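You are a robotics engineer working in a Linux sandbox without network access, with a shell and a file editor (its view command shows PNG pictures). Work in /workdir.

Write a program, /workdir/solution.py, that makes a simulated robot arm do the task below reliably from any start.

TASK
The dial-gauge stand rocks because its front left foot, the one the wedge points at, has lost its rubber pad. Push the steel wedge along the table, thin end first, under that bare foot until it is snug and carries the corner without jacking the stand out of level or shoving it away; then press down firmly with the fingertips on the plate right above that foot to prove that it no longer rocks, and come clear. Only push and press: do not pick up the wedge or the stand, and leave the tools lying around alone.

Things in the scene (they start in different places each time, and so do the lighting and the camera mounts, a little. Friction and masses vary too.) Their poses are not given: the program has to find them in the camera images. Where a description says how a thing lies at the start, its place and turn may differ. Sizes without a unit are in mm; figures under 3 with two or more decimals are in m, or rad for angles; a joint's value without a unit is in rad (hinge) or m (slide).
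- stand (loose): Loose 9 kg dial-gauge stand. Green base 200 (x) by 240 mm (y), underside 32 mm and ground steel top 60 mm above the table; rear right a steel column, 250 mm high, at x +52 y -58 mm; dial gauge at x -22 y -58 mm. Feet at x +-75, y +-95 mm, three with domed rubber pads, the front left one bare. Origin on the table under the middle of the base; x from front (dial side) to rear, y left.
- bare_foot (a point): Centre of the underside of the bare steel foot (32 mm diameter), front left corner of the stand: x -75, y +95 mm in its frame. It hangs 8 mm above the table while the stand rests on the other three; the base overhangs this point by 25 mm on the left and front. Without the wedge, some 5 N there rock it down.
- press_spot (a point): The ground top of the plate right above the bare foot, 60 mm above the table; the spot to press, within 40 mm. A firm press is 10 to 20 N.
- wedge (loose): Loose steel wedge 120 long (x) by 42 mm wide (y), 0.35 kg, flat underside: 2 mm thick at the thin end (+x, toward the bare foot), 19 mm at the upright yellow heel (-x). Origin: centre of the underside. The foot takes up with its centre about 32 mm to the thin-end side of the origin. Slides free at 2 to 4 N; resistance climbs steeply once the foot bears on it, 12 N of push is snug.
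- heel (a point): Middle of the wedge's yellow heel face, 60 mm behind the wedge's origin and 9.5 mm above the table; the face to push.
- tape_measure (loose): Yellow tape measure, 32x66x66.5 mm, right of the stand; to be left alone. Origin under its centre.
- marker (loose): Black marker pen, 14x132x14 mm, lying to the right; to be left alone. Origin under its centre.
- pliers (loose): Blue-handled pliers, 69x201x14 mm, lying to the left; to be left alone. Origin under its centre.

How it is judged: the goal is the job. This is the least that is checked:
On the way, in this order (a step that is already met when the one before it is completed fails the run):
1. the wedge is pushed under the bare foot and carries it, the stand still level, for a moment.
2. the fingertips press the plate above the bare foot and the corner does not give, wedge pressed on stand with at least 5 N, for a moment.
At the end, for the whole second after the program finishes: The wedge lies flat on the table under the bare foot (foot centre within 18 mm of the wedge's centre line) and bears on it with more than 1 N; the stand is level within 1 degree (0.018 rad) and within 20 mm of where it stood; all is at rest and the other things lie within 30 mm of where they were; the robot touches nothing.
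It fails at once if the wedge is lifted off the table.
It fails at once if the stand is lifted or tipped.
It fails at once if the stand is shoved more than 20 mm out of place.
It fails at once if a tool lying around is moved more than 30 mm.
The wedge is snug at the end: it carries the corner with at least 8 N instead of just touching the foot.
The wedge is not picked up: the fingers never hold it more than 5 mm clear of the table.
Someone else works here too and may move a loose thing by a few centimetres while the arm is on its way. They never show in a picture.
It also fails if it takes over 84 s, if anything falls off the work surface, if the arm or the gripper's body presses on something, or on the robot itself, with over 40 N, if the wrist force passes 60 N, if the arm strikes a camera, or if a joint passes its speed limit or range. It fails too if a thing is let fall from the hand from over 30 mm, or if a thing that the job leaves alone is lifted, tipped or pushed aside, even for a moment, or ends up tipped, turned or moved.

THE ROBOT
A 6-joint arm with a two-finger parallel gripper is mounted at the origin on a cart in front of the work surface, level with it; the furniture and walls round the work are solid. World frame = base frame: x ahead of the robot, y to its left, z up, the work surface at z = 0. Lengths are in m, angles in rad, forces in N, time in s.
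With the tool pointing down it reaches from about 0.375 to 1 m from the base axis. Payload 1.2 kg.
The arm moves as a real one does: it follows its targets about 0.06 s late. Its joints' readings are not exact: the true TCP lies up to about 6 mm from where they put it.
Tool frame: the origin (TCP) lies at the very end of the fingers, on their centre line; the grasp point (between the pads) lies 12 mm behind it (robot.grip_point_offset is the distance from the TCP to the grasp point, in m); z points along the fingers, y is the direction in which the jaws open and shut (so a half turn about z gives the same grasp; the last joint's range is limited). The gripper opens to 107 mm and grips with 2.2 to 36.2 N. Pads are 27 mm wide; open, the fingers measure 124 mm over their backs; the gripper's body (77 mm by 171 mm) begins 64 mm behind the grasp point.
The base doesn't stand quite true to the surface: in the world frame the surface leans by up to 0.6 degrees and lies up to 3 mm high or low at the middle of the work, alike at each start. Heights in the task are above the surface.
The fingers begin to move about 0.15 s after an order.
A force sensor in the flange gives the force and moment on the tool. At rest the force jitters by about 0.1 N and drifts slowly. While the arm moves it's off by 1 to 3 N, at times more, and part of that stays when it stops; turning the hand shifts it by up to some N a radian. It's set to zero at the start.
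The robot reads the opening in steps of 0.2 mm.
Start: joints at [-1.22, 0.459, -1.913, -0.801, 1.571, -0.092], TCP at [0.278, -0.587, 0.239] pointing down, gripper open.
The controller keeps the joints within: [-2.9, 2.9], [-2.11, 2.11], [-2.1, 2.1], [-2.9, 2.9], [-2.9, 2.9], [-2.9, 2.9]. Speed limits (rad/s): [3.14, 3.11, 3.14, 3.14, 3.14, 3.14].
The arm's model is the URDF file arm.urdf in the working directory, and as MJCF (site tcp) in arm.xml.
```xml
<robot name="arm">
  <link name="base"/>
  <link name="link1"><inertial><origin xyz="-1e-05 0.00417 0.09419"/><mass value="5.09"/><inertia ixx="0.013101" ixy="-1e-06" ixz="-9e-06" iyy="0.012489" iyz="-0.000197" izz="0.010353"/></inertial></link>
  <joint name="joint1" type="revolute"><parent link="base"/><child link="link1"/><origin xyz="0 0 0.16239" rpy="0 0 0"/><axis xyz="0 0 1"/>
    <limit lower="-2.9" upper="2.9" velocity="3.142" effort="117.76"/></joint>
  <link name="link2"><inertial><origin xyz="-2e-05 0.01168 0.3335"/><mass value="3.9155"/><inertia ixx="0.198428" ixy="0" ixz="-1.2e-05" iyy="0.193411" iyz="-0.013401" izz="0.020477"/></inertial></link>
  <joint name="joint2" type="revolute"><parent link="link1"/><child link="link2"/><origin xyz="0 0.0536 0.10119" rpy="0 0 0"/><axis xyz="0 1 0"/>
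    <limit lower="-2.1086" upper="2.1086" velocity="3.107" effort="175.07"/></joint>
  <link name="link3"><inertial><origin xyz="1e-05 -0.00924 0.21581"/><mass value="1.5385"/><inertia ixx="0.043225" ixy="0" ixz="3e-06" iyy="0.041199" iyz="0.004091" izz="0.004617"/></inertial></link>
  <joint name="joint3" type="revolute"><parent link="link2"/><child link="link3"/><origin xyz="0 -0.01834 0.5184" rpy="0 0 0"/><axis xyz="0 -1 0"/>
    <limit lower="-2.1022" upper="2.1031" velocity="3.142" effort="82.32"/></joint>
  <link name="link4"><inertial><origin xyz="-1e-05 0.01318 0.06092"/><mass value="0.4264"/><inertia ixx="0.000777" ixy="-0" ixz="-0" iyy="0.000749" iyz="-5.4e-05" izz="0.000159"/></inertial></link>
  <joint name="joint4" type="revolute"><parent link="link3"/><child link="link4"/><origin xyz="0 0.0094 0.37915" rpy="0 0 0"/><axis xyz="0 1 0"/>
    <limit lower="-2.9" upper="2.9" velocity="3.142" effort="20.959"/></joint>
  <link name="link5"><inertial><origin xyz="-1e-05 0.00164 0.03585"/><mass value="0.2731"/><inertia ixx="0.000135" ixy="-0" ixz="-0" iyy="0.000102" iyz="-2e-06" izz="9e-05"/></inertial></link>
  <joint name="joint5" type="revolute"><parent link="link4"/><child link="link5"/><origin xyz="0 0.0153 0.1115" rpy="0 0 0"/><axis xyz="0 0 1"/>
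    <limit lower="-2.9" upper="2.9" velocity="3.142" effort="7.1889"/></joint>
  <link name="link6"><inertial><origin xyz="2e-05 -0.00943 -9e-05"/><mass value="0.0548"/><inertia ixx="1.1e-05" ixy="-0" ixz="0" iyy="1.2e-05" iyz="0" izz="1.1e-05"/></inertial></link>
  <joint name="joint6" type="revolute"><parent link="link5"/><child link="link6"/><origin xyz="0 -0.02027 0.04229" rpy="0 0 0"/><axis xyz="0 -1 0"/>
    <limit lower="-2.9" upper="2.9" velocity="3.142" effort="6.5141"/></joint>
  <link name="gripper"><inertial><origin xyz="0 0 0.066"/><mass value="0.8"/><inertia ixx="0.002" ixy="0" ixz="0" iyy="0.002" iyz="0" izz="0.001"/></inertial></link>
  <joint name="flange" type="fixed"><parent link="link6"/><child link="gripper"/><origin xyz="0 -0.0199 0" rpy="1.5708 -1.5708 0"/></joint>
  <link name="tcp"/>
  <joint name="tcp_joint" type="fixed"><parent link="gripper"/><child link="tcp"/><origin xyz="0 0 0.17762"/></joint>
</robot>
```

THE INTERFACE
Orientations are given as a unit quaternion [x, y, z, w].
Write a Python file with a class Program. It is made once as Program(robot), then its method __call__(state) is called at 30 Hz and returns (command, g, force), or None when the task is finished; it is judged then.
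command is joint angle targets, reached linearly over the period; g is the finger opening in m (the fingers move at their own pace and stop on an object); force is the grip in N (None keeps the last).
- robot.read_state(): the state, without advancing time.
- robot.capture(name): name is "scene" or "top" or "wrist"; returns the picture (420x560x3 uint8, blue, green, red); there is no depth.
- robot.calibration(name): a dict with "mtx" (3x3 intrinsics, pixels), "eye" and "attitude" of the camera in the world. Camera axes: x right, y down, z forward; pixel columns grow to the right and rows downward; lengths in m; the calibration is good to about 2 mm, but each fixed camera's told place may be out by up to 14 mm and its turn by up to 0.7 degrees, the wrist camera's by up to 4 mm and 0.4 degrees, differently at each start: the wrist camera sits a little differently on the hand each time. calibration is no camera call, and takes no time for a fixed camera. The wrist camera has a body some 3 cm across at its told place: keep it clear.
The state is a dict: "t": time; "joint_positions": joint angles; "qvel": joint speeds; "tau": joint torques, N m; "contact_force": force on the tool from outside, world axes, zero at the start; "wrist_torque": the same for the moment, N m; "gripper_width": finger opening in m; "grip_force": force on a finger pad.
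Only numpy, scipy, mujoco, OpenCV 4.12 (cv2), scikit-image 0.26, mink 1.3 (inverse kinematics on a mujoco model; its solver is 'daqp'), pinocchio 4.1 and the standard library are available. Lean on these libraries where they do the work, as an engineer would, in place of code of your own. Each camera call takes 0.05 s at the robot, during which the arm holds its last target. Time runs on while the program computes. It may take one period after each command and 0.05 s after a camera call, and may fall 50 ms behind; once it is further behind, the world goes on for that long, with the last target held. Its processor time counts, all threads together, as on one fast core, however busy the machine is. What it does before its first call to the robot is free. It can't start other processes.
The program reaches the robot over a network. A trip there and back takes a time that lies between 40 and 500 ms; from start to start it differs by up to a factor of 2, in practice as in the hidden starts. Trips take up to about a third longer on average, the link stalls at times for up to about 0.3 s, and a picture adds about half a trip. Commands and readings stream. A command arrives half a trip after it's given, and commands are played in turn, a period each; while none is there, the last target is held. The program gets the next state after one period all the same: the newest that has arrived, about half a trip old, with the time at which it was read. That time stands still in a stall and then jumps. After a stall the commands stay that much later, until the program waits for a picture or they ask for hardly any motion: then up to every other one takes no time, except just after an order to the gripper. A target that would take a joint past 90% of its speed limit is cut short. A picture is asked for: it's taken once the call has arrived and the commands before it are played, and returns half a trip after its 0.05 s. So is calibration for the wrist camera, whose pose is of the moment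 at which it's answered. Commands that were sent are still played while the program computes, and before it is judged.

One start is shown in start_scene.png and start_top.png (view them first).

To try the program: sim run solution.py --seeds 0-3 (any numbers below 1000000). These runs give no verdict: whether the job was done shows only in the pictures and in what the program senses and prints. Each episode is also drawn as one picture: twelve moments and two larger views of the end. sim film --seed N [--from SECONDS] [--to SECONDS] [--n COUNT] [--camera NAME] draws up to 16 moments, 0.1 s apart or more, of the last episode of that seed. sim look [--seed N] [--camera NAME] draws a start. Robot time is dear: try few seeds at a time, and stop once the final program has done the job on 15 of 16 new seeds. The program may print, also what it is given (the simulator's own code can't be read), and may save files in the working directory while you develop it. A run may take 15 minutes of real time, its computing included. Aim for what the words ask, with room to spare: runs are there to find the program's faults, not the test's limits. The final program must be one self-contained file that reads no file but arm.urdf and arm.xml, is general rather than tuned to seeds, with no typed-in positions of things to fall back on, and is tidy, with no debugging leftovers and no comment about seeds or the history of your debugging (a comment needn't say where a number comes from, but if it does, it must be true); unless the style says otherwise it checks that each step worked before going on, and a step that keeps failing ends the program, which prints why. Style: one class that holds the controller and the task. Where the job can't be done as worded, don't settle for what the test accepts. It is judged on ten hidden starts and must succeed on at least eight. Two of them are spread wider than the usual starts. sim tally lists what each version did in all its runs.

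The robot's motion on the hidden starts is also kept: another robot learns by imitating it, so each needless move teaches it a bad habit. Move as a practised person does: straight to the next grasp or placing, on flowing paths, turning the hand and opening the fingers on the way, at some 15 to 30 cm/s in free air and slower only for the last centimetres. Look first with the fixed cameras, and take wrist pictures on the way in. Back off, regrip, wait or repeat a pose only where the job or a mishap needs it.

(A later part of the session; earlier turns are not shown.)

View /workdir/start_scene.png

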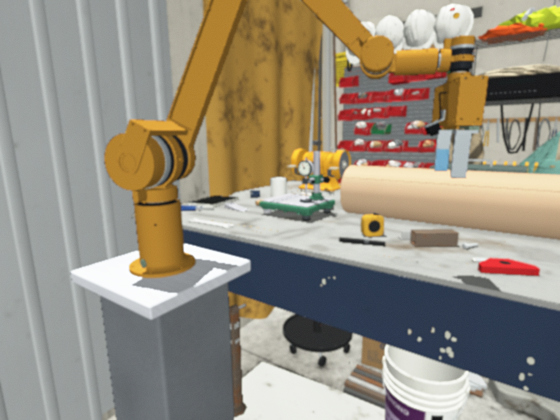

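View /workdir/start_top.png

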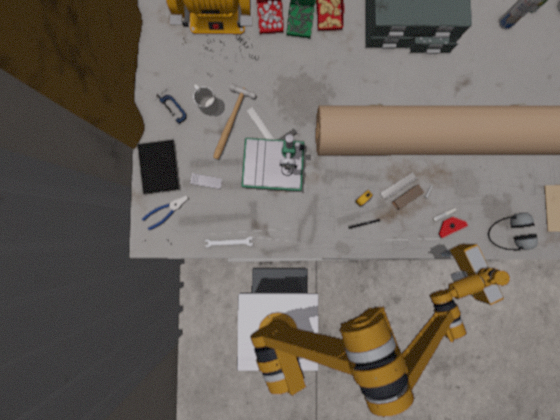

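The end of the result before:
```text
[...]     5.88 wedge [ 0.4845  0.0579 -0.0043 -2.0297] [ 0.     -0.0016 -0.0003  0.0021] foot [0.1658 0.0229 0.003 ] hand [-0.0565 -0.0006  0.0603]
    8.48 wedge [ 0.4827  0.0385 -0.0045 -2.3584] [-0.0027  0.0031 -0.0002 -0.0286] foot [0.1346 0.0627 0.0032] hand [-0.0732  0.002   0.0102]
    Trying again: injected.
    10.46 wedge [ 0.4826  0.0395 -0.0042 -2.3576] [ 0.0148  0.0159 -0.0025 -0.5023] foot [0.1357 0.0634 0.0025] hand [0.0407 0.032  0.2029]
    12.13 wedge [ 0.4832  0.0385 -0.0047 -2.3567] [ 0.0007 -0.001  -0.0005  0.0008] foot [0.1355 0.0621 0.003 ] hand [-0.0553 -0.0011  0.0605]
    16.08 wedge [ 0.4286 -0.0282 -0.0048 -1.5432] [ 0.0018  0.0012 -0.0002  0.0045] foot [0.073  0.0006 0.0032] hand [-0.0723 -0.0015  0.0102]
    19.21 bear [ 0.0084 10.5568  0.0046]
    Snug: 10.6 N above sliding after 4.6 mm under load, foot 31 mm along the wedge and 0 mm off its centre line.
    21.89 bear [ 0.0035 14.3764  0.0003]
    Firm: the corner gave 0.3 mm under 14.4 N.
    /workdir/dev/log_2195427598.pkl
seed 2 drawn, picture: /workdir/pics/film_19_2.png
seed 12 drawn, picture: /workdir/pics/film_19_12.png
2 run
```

```bash
cd /workdir; sim film --seed 12 --from 13 --to 25 --n 12 --camera wrist; cat solution.py
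```

```text
picture: /workdir/pics/part_1_12.png
"""Push the steel wedge under the stand's bare foot until snug, press on the corner, come clear.

Poses of things are (x, y, z, yaw). Poses of the hand are (x, y, z, yaw, lean) of the TCP: yaw is
the heading of the tool's x axis, the side with the camera; lean tips the fingers that way.
"""
from collections import namedtuple

import cv2
import mink
import mujoco
import numpy as np
from scipy.ndimage import uniform_filter1d
from scipy.optimize import minimize
from scipy.spatial.transform import Rotation

DT = 1 / 30
UP = np.array([0, 0, 1.0, 0, 0])

# Stand, in its own frame.
FOOT = np.array([-0.075, 0.095, 0.0])
PLATE_Z = 0.060
BASE_HALF = (0.100, 0.120)
STEEL_HALF = (0.0905, 0.1105)

# Wedge, in its own frame.
HEEL_X = -0.060
WEDGE_HALF = (0.060, 0.021)
TAKE_UP_X = 0.032
GROOVE_X = HEEL_X + np.array([0.007, 0.013, 0.019, 0.025])
GROOVE_HALF = 0.018

# Fingers.
OPEN = 0.107
PUSH_OPENING = 0.021        # puts a fingertip at each end of the heel, so the wedge can be steered
FINGER_HALF = 0.0135
FINGER_THICK = 0.0085
PAD = (0.012, 0.003, 0.0035, 0.0485)    # blue rubber: half width, thickness, near and far end behind the TCP

# Motion.
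FREE_SPEED = 0.27
PUSH_SPEED = 0.06
ACCEL = 0.6
ARCH = 0.25
OVERVIEW_Z = 0.20
HOVER_Z = 0.06
PUSH_Z = 0.010
LANDING_GAP = 0.005
RESERVE = 0.025             # straight run planned after the turn
LAST_STRETCH = 0.040        # travel that is left at the picture taken during the push
CREEP_STRETCH = 0.007       # travel that is left when the force reading takes over
PRESS_GAP = 0.0045
PRESS_YAW = -1.3            # heading on the stand and lean that keep the wrist away from the column
PRESS_LEAN = 0.3

# Forces. A contact is: the force to reach, the most it may give under load, the force per metre of
# commanded travel, and the arm's sag per newton.
Contact = namedtuple("Contact", "goal give stiffness sag")
SNUG = Contact(10.5, 0.008, 1800.0, 0.00023)    # on top of free sliding; further in, the stand is jacked up
PRESS = Contact(14.0, 0.001, 6500.0, 0.00016)
LOADED_FORCE = 3.0
BUMP_FORCE = 20.0

# Limits.
STAND_SEEN = 0.07           # least contrast of the green rim in the top picture
OFF_LINE = 0.010            # the foot's centre may end this far from the wedge's centre line
MAX_TURN = 0.9              # the most the wedge is steered from behind
ATTEMPTS = 3


class StepFailed(Exception):
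    """A step did not work."""


def turn(yaw):
    c, s = np.cos(yaw), np.sin(yaw)
    return np.array([[c, -s, 0], [s, c, 0], [0, 0, 1]])


def place(pose, points):
    """Points given in the frame of a pose, in the world."""
    return np.asarray(points) @ turn(pose[3]).T + pose[:3]


def relative(pose, point):
    """A world point in the frame of a pose."""
    return (point[:3] - pose[:3]) @ turn(pose[3])


def shifted(pose, x=0.0, y=0.0, z=0.0, yaw=0.0):
    return np.r_[place(pose, [x, y, z]), pose[3] + yaw]


def bezier(*knots):
    u = np.linspace(0, 1, 150)[:, None, None]
    rows = np.array(knots, float)[None]
    while rows.shape[1] > 1:
        rows = (1 - u) * rows[:, :-1] + u * rows[:, 1:]
    return rows[:, 0]


def timed(rows, points, speed):
    """Resample rows, one per period, so that points are passed at speed, from rest to rest."""
    step = np.linalg.norm(np.diff(points, axis=0), axis=1) + 1e-7
    v = np.broadcast_to(speed, len(rows)).copy()
    v[[0, -1]] = 0
    for i in range(1, len(v)):
        v[i] = min(v[i], np.sqrt(v[i - 1] ** 2 + 2 * ACCEL * step[i - 1]))
    for i in range(len(v) - 2, -1, -1):
        v[i] = min(v[i], np.sqrt(v[i + 1] ** 2 + 2 * ACCEL * step[i]))
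    at = np.r_[0, np.cumsum(2 * step / (v[:-1] + v[1:]))]
    ticks = np.arange(-2 * DT, at[-1] + 3 * DT, DT)
    samples = np.column_stack([np.interp(ticks, at, column) for column in rows.T])
    return uniform_filter1d(samples, 5, axis=0, mode="nearest")


def attitude(hand):
    """Tool rotation for a hand pose. The fingers point down, and outward as far as it takes to keep
    the inward-folded wrist away from the forearm when the hand is high or far from the base."""
    x, y, z, yaw, lean = hand
    radius, azimuth = np.hypot(x, y), np.arctan2(y, x)
    need = 1.8 * (radius - 0.61) + 1.5 * max(radius - 0.75, 0) + 1.3 * z - lean * np.cos(yaw - azimuth)
    outward = np.logaddexp(0, 25 * need) / 25
    tilt = Rotation.from_rotvec(outward * np.array([y, -x, 0]) / radius)
    return (tilt * Rotation.from_euler("xyz", [np.pi, -lean, yaw])).as_matrix()


def lowest_corner(hand, opening):
    """How far the lowest corner of the fingertips lies below the TCP."""
    return np.abs(attitude(hand)[2, :2]) @ [FINGER_HALF, opening / 2 + FINGER_THICK]


def arc_to(ahead, aside, reserve):
    """Radius, pivot and angle of the gentlest turn that lines the wedge up with a point and leaves a
    straight run of reserve, or else of the tightest; and that run. None if no turn will do.

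    The pivot lies far enough along the wedge for both fingertips to stay on the heel.
    """
    arc = None
    for radius in np.geomspace(0.6, 0.06, 25):
        pivot = max(WEDGE_HALF[0] - 0.24 * radius, -0.01)
        dx, dy = ahead - pivot, aside - radius
        span = np.hypot(dx, dy)
        if dx <= 0 or span <= radius:
            continue
        straight = np.sqrt(span ** 2 - radius ** 2) + pivot - TAKE_UP_X
        if straight > 0:
            arc = radius, pivot, np.arctan2(dy, dx) + np.arcsin(radius / span), straight
        if straight >= reserve:
            break
    return arc


def steer(wedge, foot, reserve):
    """Wedge poses a millimetre apart, on an arc and then straight, up to where the foot takes up.
    Where the centre line can't be brought onto the foot, up to OFF_LINE of offset is left."""
    ahead, aside, _ = relative(wedge, foot)
    side = np.sign(aside)
    for slack in np.linspace(0, OFF_LINE, 6):
        arc = (0, 0, 0, ahead - TAKE_UP_X) if abs(aside) <= slack else arc_to(ahead, abs(aside) - slack, reserve)
        if arc and arc[2] < MAX_TURN:
            break
    else:
        raise StepFailed("the wedge lies too far off the foot to be steered under it")
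    radius, pivot, angle, straight = arc
    poses = [wedge]
    for a in np.linspace(0, angle, 1 + int(np.ceil(angle * radius / 0.001)))[1:]:
        turned = shifted(wedge, pivot + radius * np.sin(a), side * radius * (1 - np.cos(a)), yaw=side * a)
        poses.append(shifted(turned, -pivot))
    return poses + [shifted(poses[-1], x) for x in np.arange(0.001, straight, 0.001)]


def swung(wedge, angle):
    """The wedge turned about its thin end."""
    return shifted(shifted(wedge, WEDGE_HALF[0], yaw=angle), -WEDGE_HALF[0])


def swing_needed(wedge, foot):
    """The angle by which the heel must first be pushed aside for the wedge to be steerable; mostly zero."""
    ahead, aside, _ = relative(wedge, foot)
    if abs(aside) > OFF_LINE and ahead > WEDGE_HALF[0]:
        for angle in np.sign(aside) * np.arange(0, MAX_TURN, 0.05):
            x, y, _ = relative(swung(wedge, angle), foot)
            arc = arc_to(x, abs(y), RESERVE)
            if arc and arc[2] < (MAX_TURN / 2 if angle else MAX_TURN):
                return angle
    return 0.0


def short_of(poses, stretch):
    """The poses from steer() without the last stretch."""
    return poses[:max(len(poses) - round(stretch / 0.001), 1)]


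def wedge_top(x):
    return 0.0105 - x * 17 / 120


def segments(pairs, spacing):
    """Points along straight segments, each with its segment's direction: rows of six."""
    rows = []
    for a, b in np.array(pairs, float):
        length = np.linalg.norm(b - a)
        along = np.linspace(0.05, 0.95, max(int(length / spacing), 2))[:, None]
        rows.append(np.hstack([a + along * (b - a), np.tile((b - a) / length, (len(along), 1))]))
    return np.vstack(rows)


def outline(half, height, spacing):
    corners = [(i * half[0], j * half[1], height(i * half[0])) for i, j in ((1, 1), (-1, 1), (-1, -1), (1, -1))]
    return segments(list(zip(corners, corners[1:] + corners[:1])), spacing)


class View:
    """One picture with its camera: finds the stand, the wedge and the finger pads by their edges."""

    def __init__(self, picture, mtx, eye, rotation):
        self.picture = picture.astype(np.float32)
        self.projection = mtx @ rotation.T
        self.eye = eye

    def project(self, points):
        h = (points - self.eye) @ self.projection.T
        return h[:, :2] / h[:, 2:]

    def search(self, feature, pattern, size, guess, reach, spread, res):
        """Best match of a pattern lying in the plane of guess, within reach and spread of it."""
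        k = int(size / res)
        n = np.round(np.array(reach) / res).astype(int) + k
        corner = place(guess, [*(-n * res), 0])
        warp = self.projection @ np.c_[turn(guess[3])[:, :2] * res, corner - self.eye]
        flat = cv2.warpPerspective(feature, warp, tuple(2 * n + 1), flags=cv2.INTER_LINEAR | cv2.WARP_INVERSE_MAP)
        grid = np.mgrid[-k:k + 1, -k:k + 1][::-1] * res
        matches = []
        for yaw in np.arange(-spread, spread + 0.01, 0.05):
            template = pattern(*np.tensordot(turn(-yaw)[:2, :2], grid, 1))
            template = (template / template[template > 0].sum()).astype(np.float32)
            _, score, _, at = cv2.minMaxLoc(cv2.matchTemplate(flat, template, cv2.TM_CCORR))
            matches.append((score, *((np.array(at) + k - n) * res), yaw))
        score, x, y, yaw = max(matches)
        return shifted(guess, x, y, yaw=yaw), score

    def fit(self, feature, model, response, pose, blurs, step):
        """Refine a pose by maximising response(left, middle, right) across the model's segments."""
        uv = self.project(place(pose, model[:, :3]))
        seen = ((uv > 5) & (uv < np.array(feature.shape[1::-1]) - 6)).all(axis=1)
        if seen.sum() < 20:
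            return pose, 0.0
        along = self.project(place(pose, model[:, :3] + 1e-3 * model[:, 3:])) - uv
        across = along[:, ::-1] * [1, -1] / np.linalg.norm(along, axis=1)[:, None]
        for blur in blurs:
            image = cv2.GaussianBlur(feature, (0, 0), blur)
            offsets = np.array([1, 0, -1])[:, None, None] * across * (blur + 0.6)

            def cost(change):
                at = self.project(place(pose + change * step, model[:, :3])) + offsets
                samples = cv2.remap(image, at.astype(np.float32), None, cv2.INTER_CUBIC)
                return -response(*samples)[seen].mean()

            best = minimize(cost, np.zeros(4), method="Nelder-Mead",
                            options=dict(initial_simplex=blur * np.eye(5, 4, -1), xatol=0.05 * blur, fatol=1.0))
            pose = pose + best.x * step
        return pose, -best.fun

    def stand(self, guess, reach, spread, close):
        """The stand, by the green rim round its steel top. Its height is fitted only from close by."""
        def rim(x, y):
            outside = np.maximum(abs(x) - BASE_HALF[0], abs(y) - BASE_HALF[1]) + 0.005
            return np.exp(-(outside / 0.005) ** 2) - 0.45 * np.exp(-(outside / 0.011) ** 2)

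        blue, green, red = cv2.split(self.picture)
        greenness = np.clip((green - 0.3 * blue - 0.7 * red) / (green + 20) / 0.25, 0, 1)
        pose, _ = self.search(greenness, rim, 0.165, shifted(guess, z=PLATE_Z), reach, spread, 0.004)
        pose = shifted(pose, z=-PLATE_Z)
        if close:
            return self.fit(greenness, outline(STEEL_HALF, lambda x: PLATE_Z, 0.004),
                            lambda left, middle, right: right - left, pose, (2.5, 0.8), [1e-3, 1e-3, 2e-3, 0.01])
        return self.fit(greenness, outline(np.add(STEEL_HALF, BASE_HALF) / 2, lambda x: PLATE_Z - 0.003, 0.006),
                        lambda left, middle, right: middle - (left + right) / 2, pose, (0.9,), [3e-3, 3e-3, 0, 0.02])

    def wedge(self, guess, reach, spread):
        """The wedge: found by the four dark grooves near its heel, refined by these and its outline."""
        centre = GROOVE_X.mean()

        def grooves(x, y):
            lines = np.exp(-((x[..., None] + centre - GROOVE_X) / 0.0012) ** 2).sum(axis=-1) * (abs(y) < GROOVE_HALF)
            face = (x + centre > HEEL_X + 0.002) & (x < 0.018) & (abs(y) < WEDGE_HALF[1] - 0.001)
            return face * (lines - lines[face].mean())

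        grey = self.picture.mean(axis=2) + 10
        darkness = np.clip(np.log(cv2.morphologyEx(grey, cv2.MORPH_CLOSE, np.ones((5, 5))) / grey) / 0.2, 0, 1)
        pose, score = self.search(darkness, grooves, 0.027, shifted(guess, centre, z=wedge_top(centre)),
                                  reach, spread, 0.001)
        pose = shifted(pose, -centre, z=-wedge_top(centre))

        edges = outline(WEDGE_HALF, wedge_top, 0.002)
        lines = segments([[(x, s * GROOVE_HALF, wedge_top(x)) for s in (-1, 1)] for x in GROOVE_X], 0.0025)
        is_groove = np.arange(len(edges) + len(lines)) >= len(edges)
        slope = np.sqrt(sum(cv2.Sobel(self.picture, -1, *d, scale=0.25) ** 2 for d in ((1, 0), (0, 1))).sum(axis=2))
        contrast = cv2.GaussianBlur(slope, (0, 0), 2.5) + 3

        def response(left, middle, right):
            edge = np.linalg.norm(left[:, :3] - right[:, :3], axis=1)
            groove = (left + right - 2 * middle)[:, :3].mean(axis=1) * 1.5
            return np.where(is_groove, groove, edge) / np.maximum(middle[:, 3], 3)

        pose, _ = self.fit(np.dstack([self.picture, contrast]), np.vstack([edges, lines]), response,
                           pose, (1.3, 0.6), [1e-3, 1e-3, 2e-3, 0.015])
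        return pose, score

    def pads(self, opening):
        """For a view in the tool frame: how far the blue finger pads appear from where they are."""
        half, thick, near, far = PAD
        pairs = []
        for side in (1, -1):
            face, back = side * opening / 2, side * (opening / 2 + thick)
            chain = [(-half, face, -far), (-half, face, -near), (half, face, -near)][::side]
            seam = [(half, back, -near), (half, back, -far), (0, back, -far)][::side]
            pairs += [*zip(chain, chain[1:]), *zip(seam, seam[1:])]
        blue, _, red = cv2.split(self.picture)
        blueness = np.clip((blue - red) / (blue + 20) / 0.2, 0, 1)
        pose, score = self.fit(blueness, segments(pairs, 0.001), lambda left, middle, right: right - left,
                               np.zeros(4), (4.0, 1.0), [5e-4, 5e-4, 5e-4, 0.002])
        return pose[:3], score


class Program:
    """The task is one generator that yields once per control period."""

    def __init__(self, robot):
        cv2.setNumThreads(1)
        self.robot = robot
        model = mujoco.MjModel.from_xml_path("arm.xml")
        self.arm = mink.Configuration(model)
        self.limits = [mink.ConfigurationLimit(model)]
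        self.pose_task = mink.FrameTask("tcp", "site", 1.0, 0.3)
        self.point_task = mink.FrameTask("tcp", "site", 1.0, 0.0)
        self.wrist_task = mink.PostureTask(model, np.array([0, 0, 0, 1.0, 1.0, 1.0]))
        self.state = self.q = self.hand = None
        self.mtx = self.mount_eye = self.mount_rotation = None
        self.stand = self.stand_from_top = self.wedge = None
        self.table_heights = []
        self.opening = OPEN
        self.steps = self.task()

    def __call__(self, state):
        self.state = state
        try:
            next(self.steps)
        except StopIteration:
            return None
        return self.q, self.opening, 20.0

    # Kinematics and motion

    def tool(self, q):
        self.arm.update(q)
        frame = self.arm.get_transform_frame_to_world("tcp", "site")
        return frame.translation(), frame.rotation().as_matrix()

    def solve(self, tasks, q, rounds):
        self.arm.update(q)
        for _ in range(rounds):
            self.arm.integrate_inplace(mink.solve_ik(self.arm, tasks, 1.0, "daqp", 1e-6, limits=self.limits), 1.0)
        return self.arm.q.copy()

    def joints(self, hand, q, rounds=2):
        rotation = mink.SO3.from_matrix(attitude(hand))
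        self.pose_task.set_target(mink.SE3.from_rotation_and_translation(rotation, hand[:3]))
        return self.solve([self.pose_task], q, rounds)

    def command(self, hand):
        q = self.joints(hand, self.q)
        if np.linalg.norm(self.tool(q)[0] - hand[:3]) > 0.003 or np.abs(q - self.q).max() > 2.8 * DT:
            raise StepFailed("the arm can't reach there")
        self.hand, self.q = hand, q

    def tcp(self):
        return self.tool(self.state["joint_positions"])[0]

    def force(self):
        return np.array(self.state["contact_force"])

    def follow(self, path, speed, opening=None, guarded=True):
        """Move the hand along a path, setting the fingers' opening once it is under way.
        Returns the force felt towards the end."""
        forces = []
        for hand in timed(path, path * [1, 1, 1, 0.12, 0.12], speed):
            forces.append(self.force())
            if guarded and np.linalg.norm(forces[-1] - forces[0]) > BUMP_FORCE:
                raise StepFailed("the hand ran into something")
            if opening is not None and np.linalg.norm(hand[:3] - path[0, :3]) > 0.02:
                self.opening = opening
            self.command(hand)
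            yield
        return np.median(forces[-15:], axis=0)

    def swing_in(self, hand):
        """From the start to a hand pose, arching over the stand's column. The wrist folds inward on
        the way: the arm can't point the fingers down this near the base otherwise."""
        start = self.q
        folded = np.array([np.arctan2(hand[1], hand[0]), 0.6, -1.6, 2.3, -np.pi / 2, -np.pi / 2])
        end = self.joints(hand, folded, 15)
        a, b = (np.array([np.hypot(*p[:2]), np.arctan2(p[1], p[0]), p[2], share])
                for p, share in ((self.tool(start)[0], 0), (hand, 1)))
        lift = np.array([0, 0, ARCH, 0])
        radius, azimuth, z, shares = bezier(a, a + 0.35 * (b - a) + 0.8 * lift, a + 0.9 * (b - a) + lift, b).T
        points = np.c_[radius * np.cos(azimuth), radius * np.sin(azimuth), z]
        for *point, share in timed(np.c_[points, shares], points, FREE_SPEED):
            self.point_task.set_target(mink.SE3.from_translation(np.array(point)))
            self.wrist_task.set_target(start + share * (end - start))
            self.q = self.solve([self.point_task, self.wrist_task], self.q, 2)
            yield
        self.hand = hand

    def bear_on(self, direction, zero, contact, limit):
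        """Creep along direction until the force against it, counted from zero, reaches the contact's
        goal or the contact has given all it may. Returns the travel, the force and the give.

        Readings come late, so the target leads the last reading by no more than the arm's sag plus
        the travel that would bring the force to the goal.
        """
        start, travel, loaded_at, readings = self.hand, 0.0, np.inf, []
        while travel < limit:
            readings.append(((self.tcp() - start[:3]) @ direction, (zero - self.force()) @ direction))
            reached, felt = np.mean(readings[-3:], axis=0)
            loaded_at = min(loaded_at, readings[-1][0]) if felt > LOADED_FORCE else np.inf
            if felt >= contact.goal or (felt > contact.goal / 2 and reached - loaded_at > contact.give):
                return reached, felt, reached - loaded_at
            room = reached + contact.sag * max(felt, 0) + (contact.goal - felt) / contact.stiffness - travel
            travel += np.clip(room / 0.1, 3.5 / contact.stiffness, 0.015) * DT
            self.command(start + np.r_[travel * direction, 0, 0])
            yield
        raise StepFailed("no resistance where it was expected")

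    def hold(self, seconds):
        for _ in range(round(seconds / DT)):
            yield

    # Looking

    def top_view(self):
        camera = self.robot.calibration("top")
        return View(self.robot.capture("top"), camera["mtx"], camera["eye"],
                    Rotation.from_quat(camera["attitude"]).as_matrix())

    def wrist_picture(self):
        picture = self.robot.capture("wrist")
        self.state = self.robot.read_state()
        return picture

    def wrist_view(self, picture):
        position, rotation = self.tool(self.state["joint_positions"])
        return View(picture, self.mtx, position + rotation @ self.mount_eye, rotation @ self.mount_rotation)

    def first_look(self):
        """Ask how the wrist camera sits on the hand, and find the stand with the top camera."""
        self.q = np.array(self.state["joint_positions"])
        position, rotation = self.tool(self.q)
        camera = self.robot.calibration("wrist")
        self.mtx = camera["mtx"]
        self.mount_eye = rotation.T @ (camera["eye"] - position)
        self.mount_rotation = rotation.T @ Rotation.from_quat(camera["attitude"]).as_matrix()
        for _ in range(ATTEMPTS):
            stand, score = self.top_view().stand(np.array([0.6, 0, 0, 0]), (0.25, 0.4), 0.8, close=False)
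            if score > STAND_SEEN:
                self.stand = self.stand_from_top = stand
                return
        raise StepFailed("the top camera does not show the stand")

    def overview_pose(self):
        """Where the wrist camera sees the stand's corner and, between the open fingers, the wedge."""
        aim = shifted(self.stand, FOOT[0] + 0.025, FOOT[1] + 0.10, yaw=-np.pi / 2)
        hand = np.r_[shifted(aim, z=OVERVIEW_Z), 0]
        for _ in range(3):
            hand[:2] = aim[:2] - attitude(hand)[:2, 2] * OVERVIEW_Z
        return hand

    def overview(self):
        """Find the stand and the wedge in one wrist picture. The open fingers in it show how the
        camera really sits on the hand."""
        picture = self.wrist_picture()
        in_hand = View(picture, self.mtx, self.mount_eye, self.mount_rotation)
        offset, score = in_hand.pads(self.state["gripper_width"])
        if score > 0.5 and np.linalg.norm(offset) < 0.007:
            self.mount_eye = self.mount_eye - offset
        view = self.wrist_view(picture)
        stand, score = view.stand(self.stand, (0.08, 0.08), 0.35, close=True)
        if score < 0.4 or abs(stand[2]) > 0.02:
            raise StepFailed("the wrist camera does not show the stand")
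        self.stand = stand
        self.table_heights = [stand[2]]
        self.see_wedge(view, shifted(stand, FOOT[0], FOOT[1] + 0.13, yaw=-np.pi / 2), (0.13, 0.12), 0.9)

    def see_wedge(self, view, guess, reach, spread):
        wedge, score = view.wedge(guess, reach, spread)
        if score < 0.35:
            raise StepFailed("the wrist camera does not show the wedge")
        self.table_heights.append(wedge[2])
        wedge[2] = np.median(self.table_heights)
        self.wedge = wedge

    def check_stand(self):
        """The stand is out of the wrist camera's view by now: the top camera tells if it was moved."""
        before = self.stand_from_top
        now, score = self.top_view().stand(before, (0.07, 0.07), 0.35, close=False)
        if score > STAND_SEEN and np.linalg.norm(place(now, FOOT) - place(before, FOOT)) > 0.008:
            self.stand_from_top = now
            raise StepFailed("the stand has been moved")

    # The job

    def behind(self, wedge, gap=0.0, sideways=0.0):
        """The hand pose with the fingertips at the heel of a wedge pose, or a gap behind it."""
        hand = np.r_[shifted(wedge, HEEL_X - FINGER_HALF - gap, sideways), 0]
        hand[2] += max(PUSH_Z, 0.005 + lowest_corner(hand, PUSH_OPENING))
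        return hand

    def approach(self):
        """Come down to above the heel and look again, following the wedge if it was moved."""
        for _ in range(ATTEMPTS):
            before = self.wedge
            hover = np.r_[shifted(before, HEEL_X + 0.005, z=HOVER_Z), 0]
            yield from self.follow(bezier(self.hand, hover), FREE_SPEED, PUSH_OPENING)
            self.see_wedge(self.wrist_view(self.wrist_picture()), before, (0.06, 0.06), 0.5)
            if np.linalg.norm(self.wedge[:2] - before[:2]) < 0.012:
                return self.check_stand()
        raise StepFailed("the wedge does not stay in place")

    def swing_heel(self, angle):
        """Turn the wedge about its thin end by pushing the side of the heel with the back of a finger."""
        def beside(turned, gap):
            reach = WEDGE_HALF[1] + PUSH_OPENING / 2 + FINGER_THICK + gap
            return self.behind(swung(self.wedge, turned), -2 * FINGER_HALF, np.sign(angle) * reach)

        landing, leaving = beside(0, LANDING_GAP), beside(angle, 2 * LANDING_GAP)
        path = np.vstack([bezier(self.hand, landing + 0.05 * UP, landing + 0.03 * UP, landing, landing, beside(0, 0)),
                          [beside(turned, 0) for turned in np.linspace(0, angle, 40)[1:-1]],
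                          bezier(beside(angle, 0), leaving, leaving + 0.03 * UP)])
        yield from self.follow(path, PUSH_SPEED + 3 * np.abs(path[:, 2] - landing[2]))
        self.wedge = swung(self.wedge, angle)

    def push(self):
        """Land behind the heel, steer the wedge onto the foot's line and drive it in until snug."""
        foot = place(self.stand, FOOT)
        poses = short_of(steer(self.wedge, foot, RESERVE), LAST_STRETCH)
        landing = self.behind(self.wedge, LANDING_GAP)
        down = bezier(self.hand, landing + 0.04 * UP, landing, landing, self.behind(self.wedge))
        path = np.vstack([down[:-1], [self.behind(pose) for pose in poses]])
        yield from self.follow(path, PUSH_SPEED + 3 * np.abs(path[:, 2] - landing[2]))

        self.see_wedge(self.wrist_view(self.wrist_picture()), poses[-1], (0.03, 0.03), 0.3)
        back, sideways, _ = relative(self.wedge, self.hand)
        if abs(back - HEEL_X + FINGER_HALF) > 0.008 or abs(sideways) > 0.012:
            raise StepFailed("the wedge has slipped off the fingertips")
        poses = short_of(steer(self.wedge, foot, RESERVE / 2), CREEP_STRETCH)
        sliding = self.force()
        if len(poses) > 2:
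            path = np.array([self.behind(pose, sideways=sideways) for pose in poses])
            path += np.linspace(1, 0, len(path))[:, None] ** 3 * (self.hand - path[0])
            sliding = yield from self.follow(path, PUSH_SPEED / 2)

        travel, rise, give = yield from self.bear_on(turn(self.hand[3])[:, 0], sliding, SNUG, 0.025)
        along, across, _ = relative(shifted(poses[-1], travel), foot)
        if abs(along - TAKE_UP_X) > 0.015:
            raise StepFailed("the wedge stopped where the foot can't be bearing on it")
        print(f"Snug: {rise:.1f} N above sliding after {give * 1000:.1f} mm under load, "
              f"foot {along * 1000:.0f} mm along the wedge and {abs(across) * 1000:.0f} mm off its centre line.")
        yield from self.hold(0.1)

    def leave_for(self, hand, opening, arrival=FREE_SPEED, above=0.0):
        """Take the load off, straight back from the heel or straight up from the plate, and arch over
        to a hand pose. Returns the force felt on arrival."""
        low = self.hand[2] < self.stand[2] + PLATE_Z / 2
        away = np.r_[-turn(self.hand[3])[:, 0], 0, 0] if low else UP
        free, bend = self.hand + 0.007 * away, self.hand + 0.02 * away
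        path = np.vstack([np.linspace(self.hand, free, 10, endpoint=False),
                          bezier(free, bend, bend + 0.11 * low * UP, hand + above * UP, hand)])
        gone, to_go = (np.linalg.norm(path[:, :3] - end[:3], axis=1) for end in (self.hand, hand))
        speed = np.minimum(0.03 + 5 * gone, arrival + 5 * to_go).clip(max=FREE_SPEED)
        return (yield from self.follow(path, speed, opening, guarded=False))

    def press(self):
        """Press on the plate above the foot and check that the corner does not give."""
        spot = np.r_[place(self.stand, FOOT + [0, 0, PLATE_Z]), self.stand[3] + PRESS_YAW, PRESS_LEAN]
        spot[:3] += FINGER_HALF * turn(spot[3])[:, 0]
        spot[2] += lowest_corner(spot, 0.0)
        free = yield from self.leave_for(spot + PRESS_GAP * UP, 0.0, arrival=0.03, above=0.045)
        travel, force, give = yield from self.bear_on(-UP[:3], free, PRESS, 0.018)
        if give > PRESS.give or travel > PRESS_GAP + 0.007:
            raise StepFailed("the corner gives under the press")
        print(f"Firm: the corner gave {give * 1000:.1f} mm under {force:.1f} N.")
        yield from self.hold(0.6)

    def come_clear(self):
        yield from self.leave_for(np.r_[shifted(self.hand, -0.04, z=0.09), self.hand[4]], self.opening)

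    def job(self):
        """Seat the wedge and prove it; a failed step starts it afresh from the overview."""
        for attempt in range(1, ATTEMPTS + 1):
            try:
                self.overview()
                yield from self.approach()
                angle = swing_needed(self.wedge, place(self.stand, FOOT))
                if angle:
                    yield from self.swing_heel(angle)
                    yield from self.approach()
                yield from self.push()
                yield from self.press()
                return
            except StepFailed as failure:
                if attempt == ATTEMPTS:
                    yield from self.come_clear()
                    raise
                print(f"Trying again: {failure}.")
            yield from self.leave_for(self.overview_pose(), OPEN)

    def task(self):
        try:
            self.first_look()
            yield from self.swing_in(self.overview_pose())
            yield from self.job()
            yield from self.come_clear()
        except StepFailed as failure:
            print(f"Giving up: {failure}.")
```

View /workdir/pics/part_1_12.png

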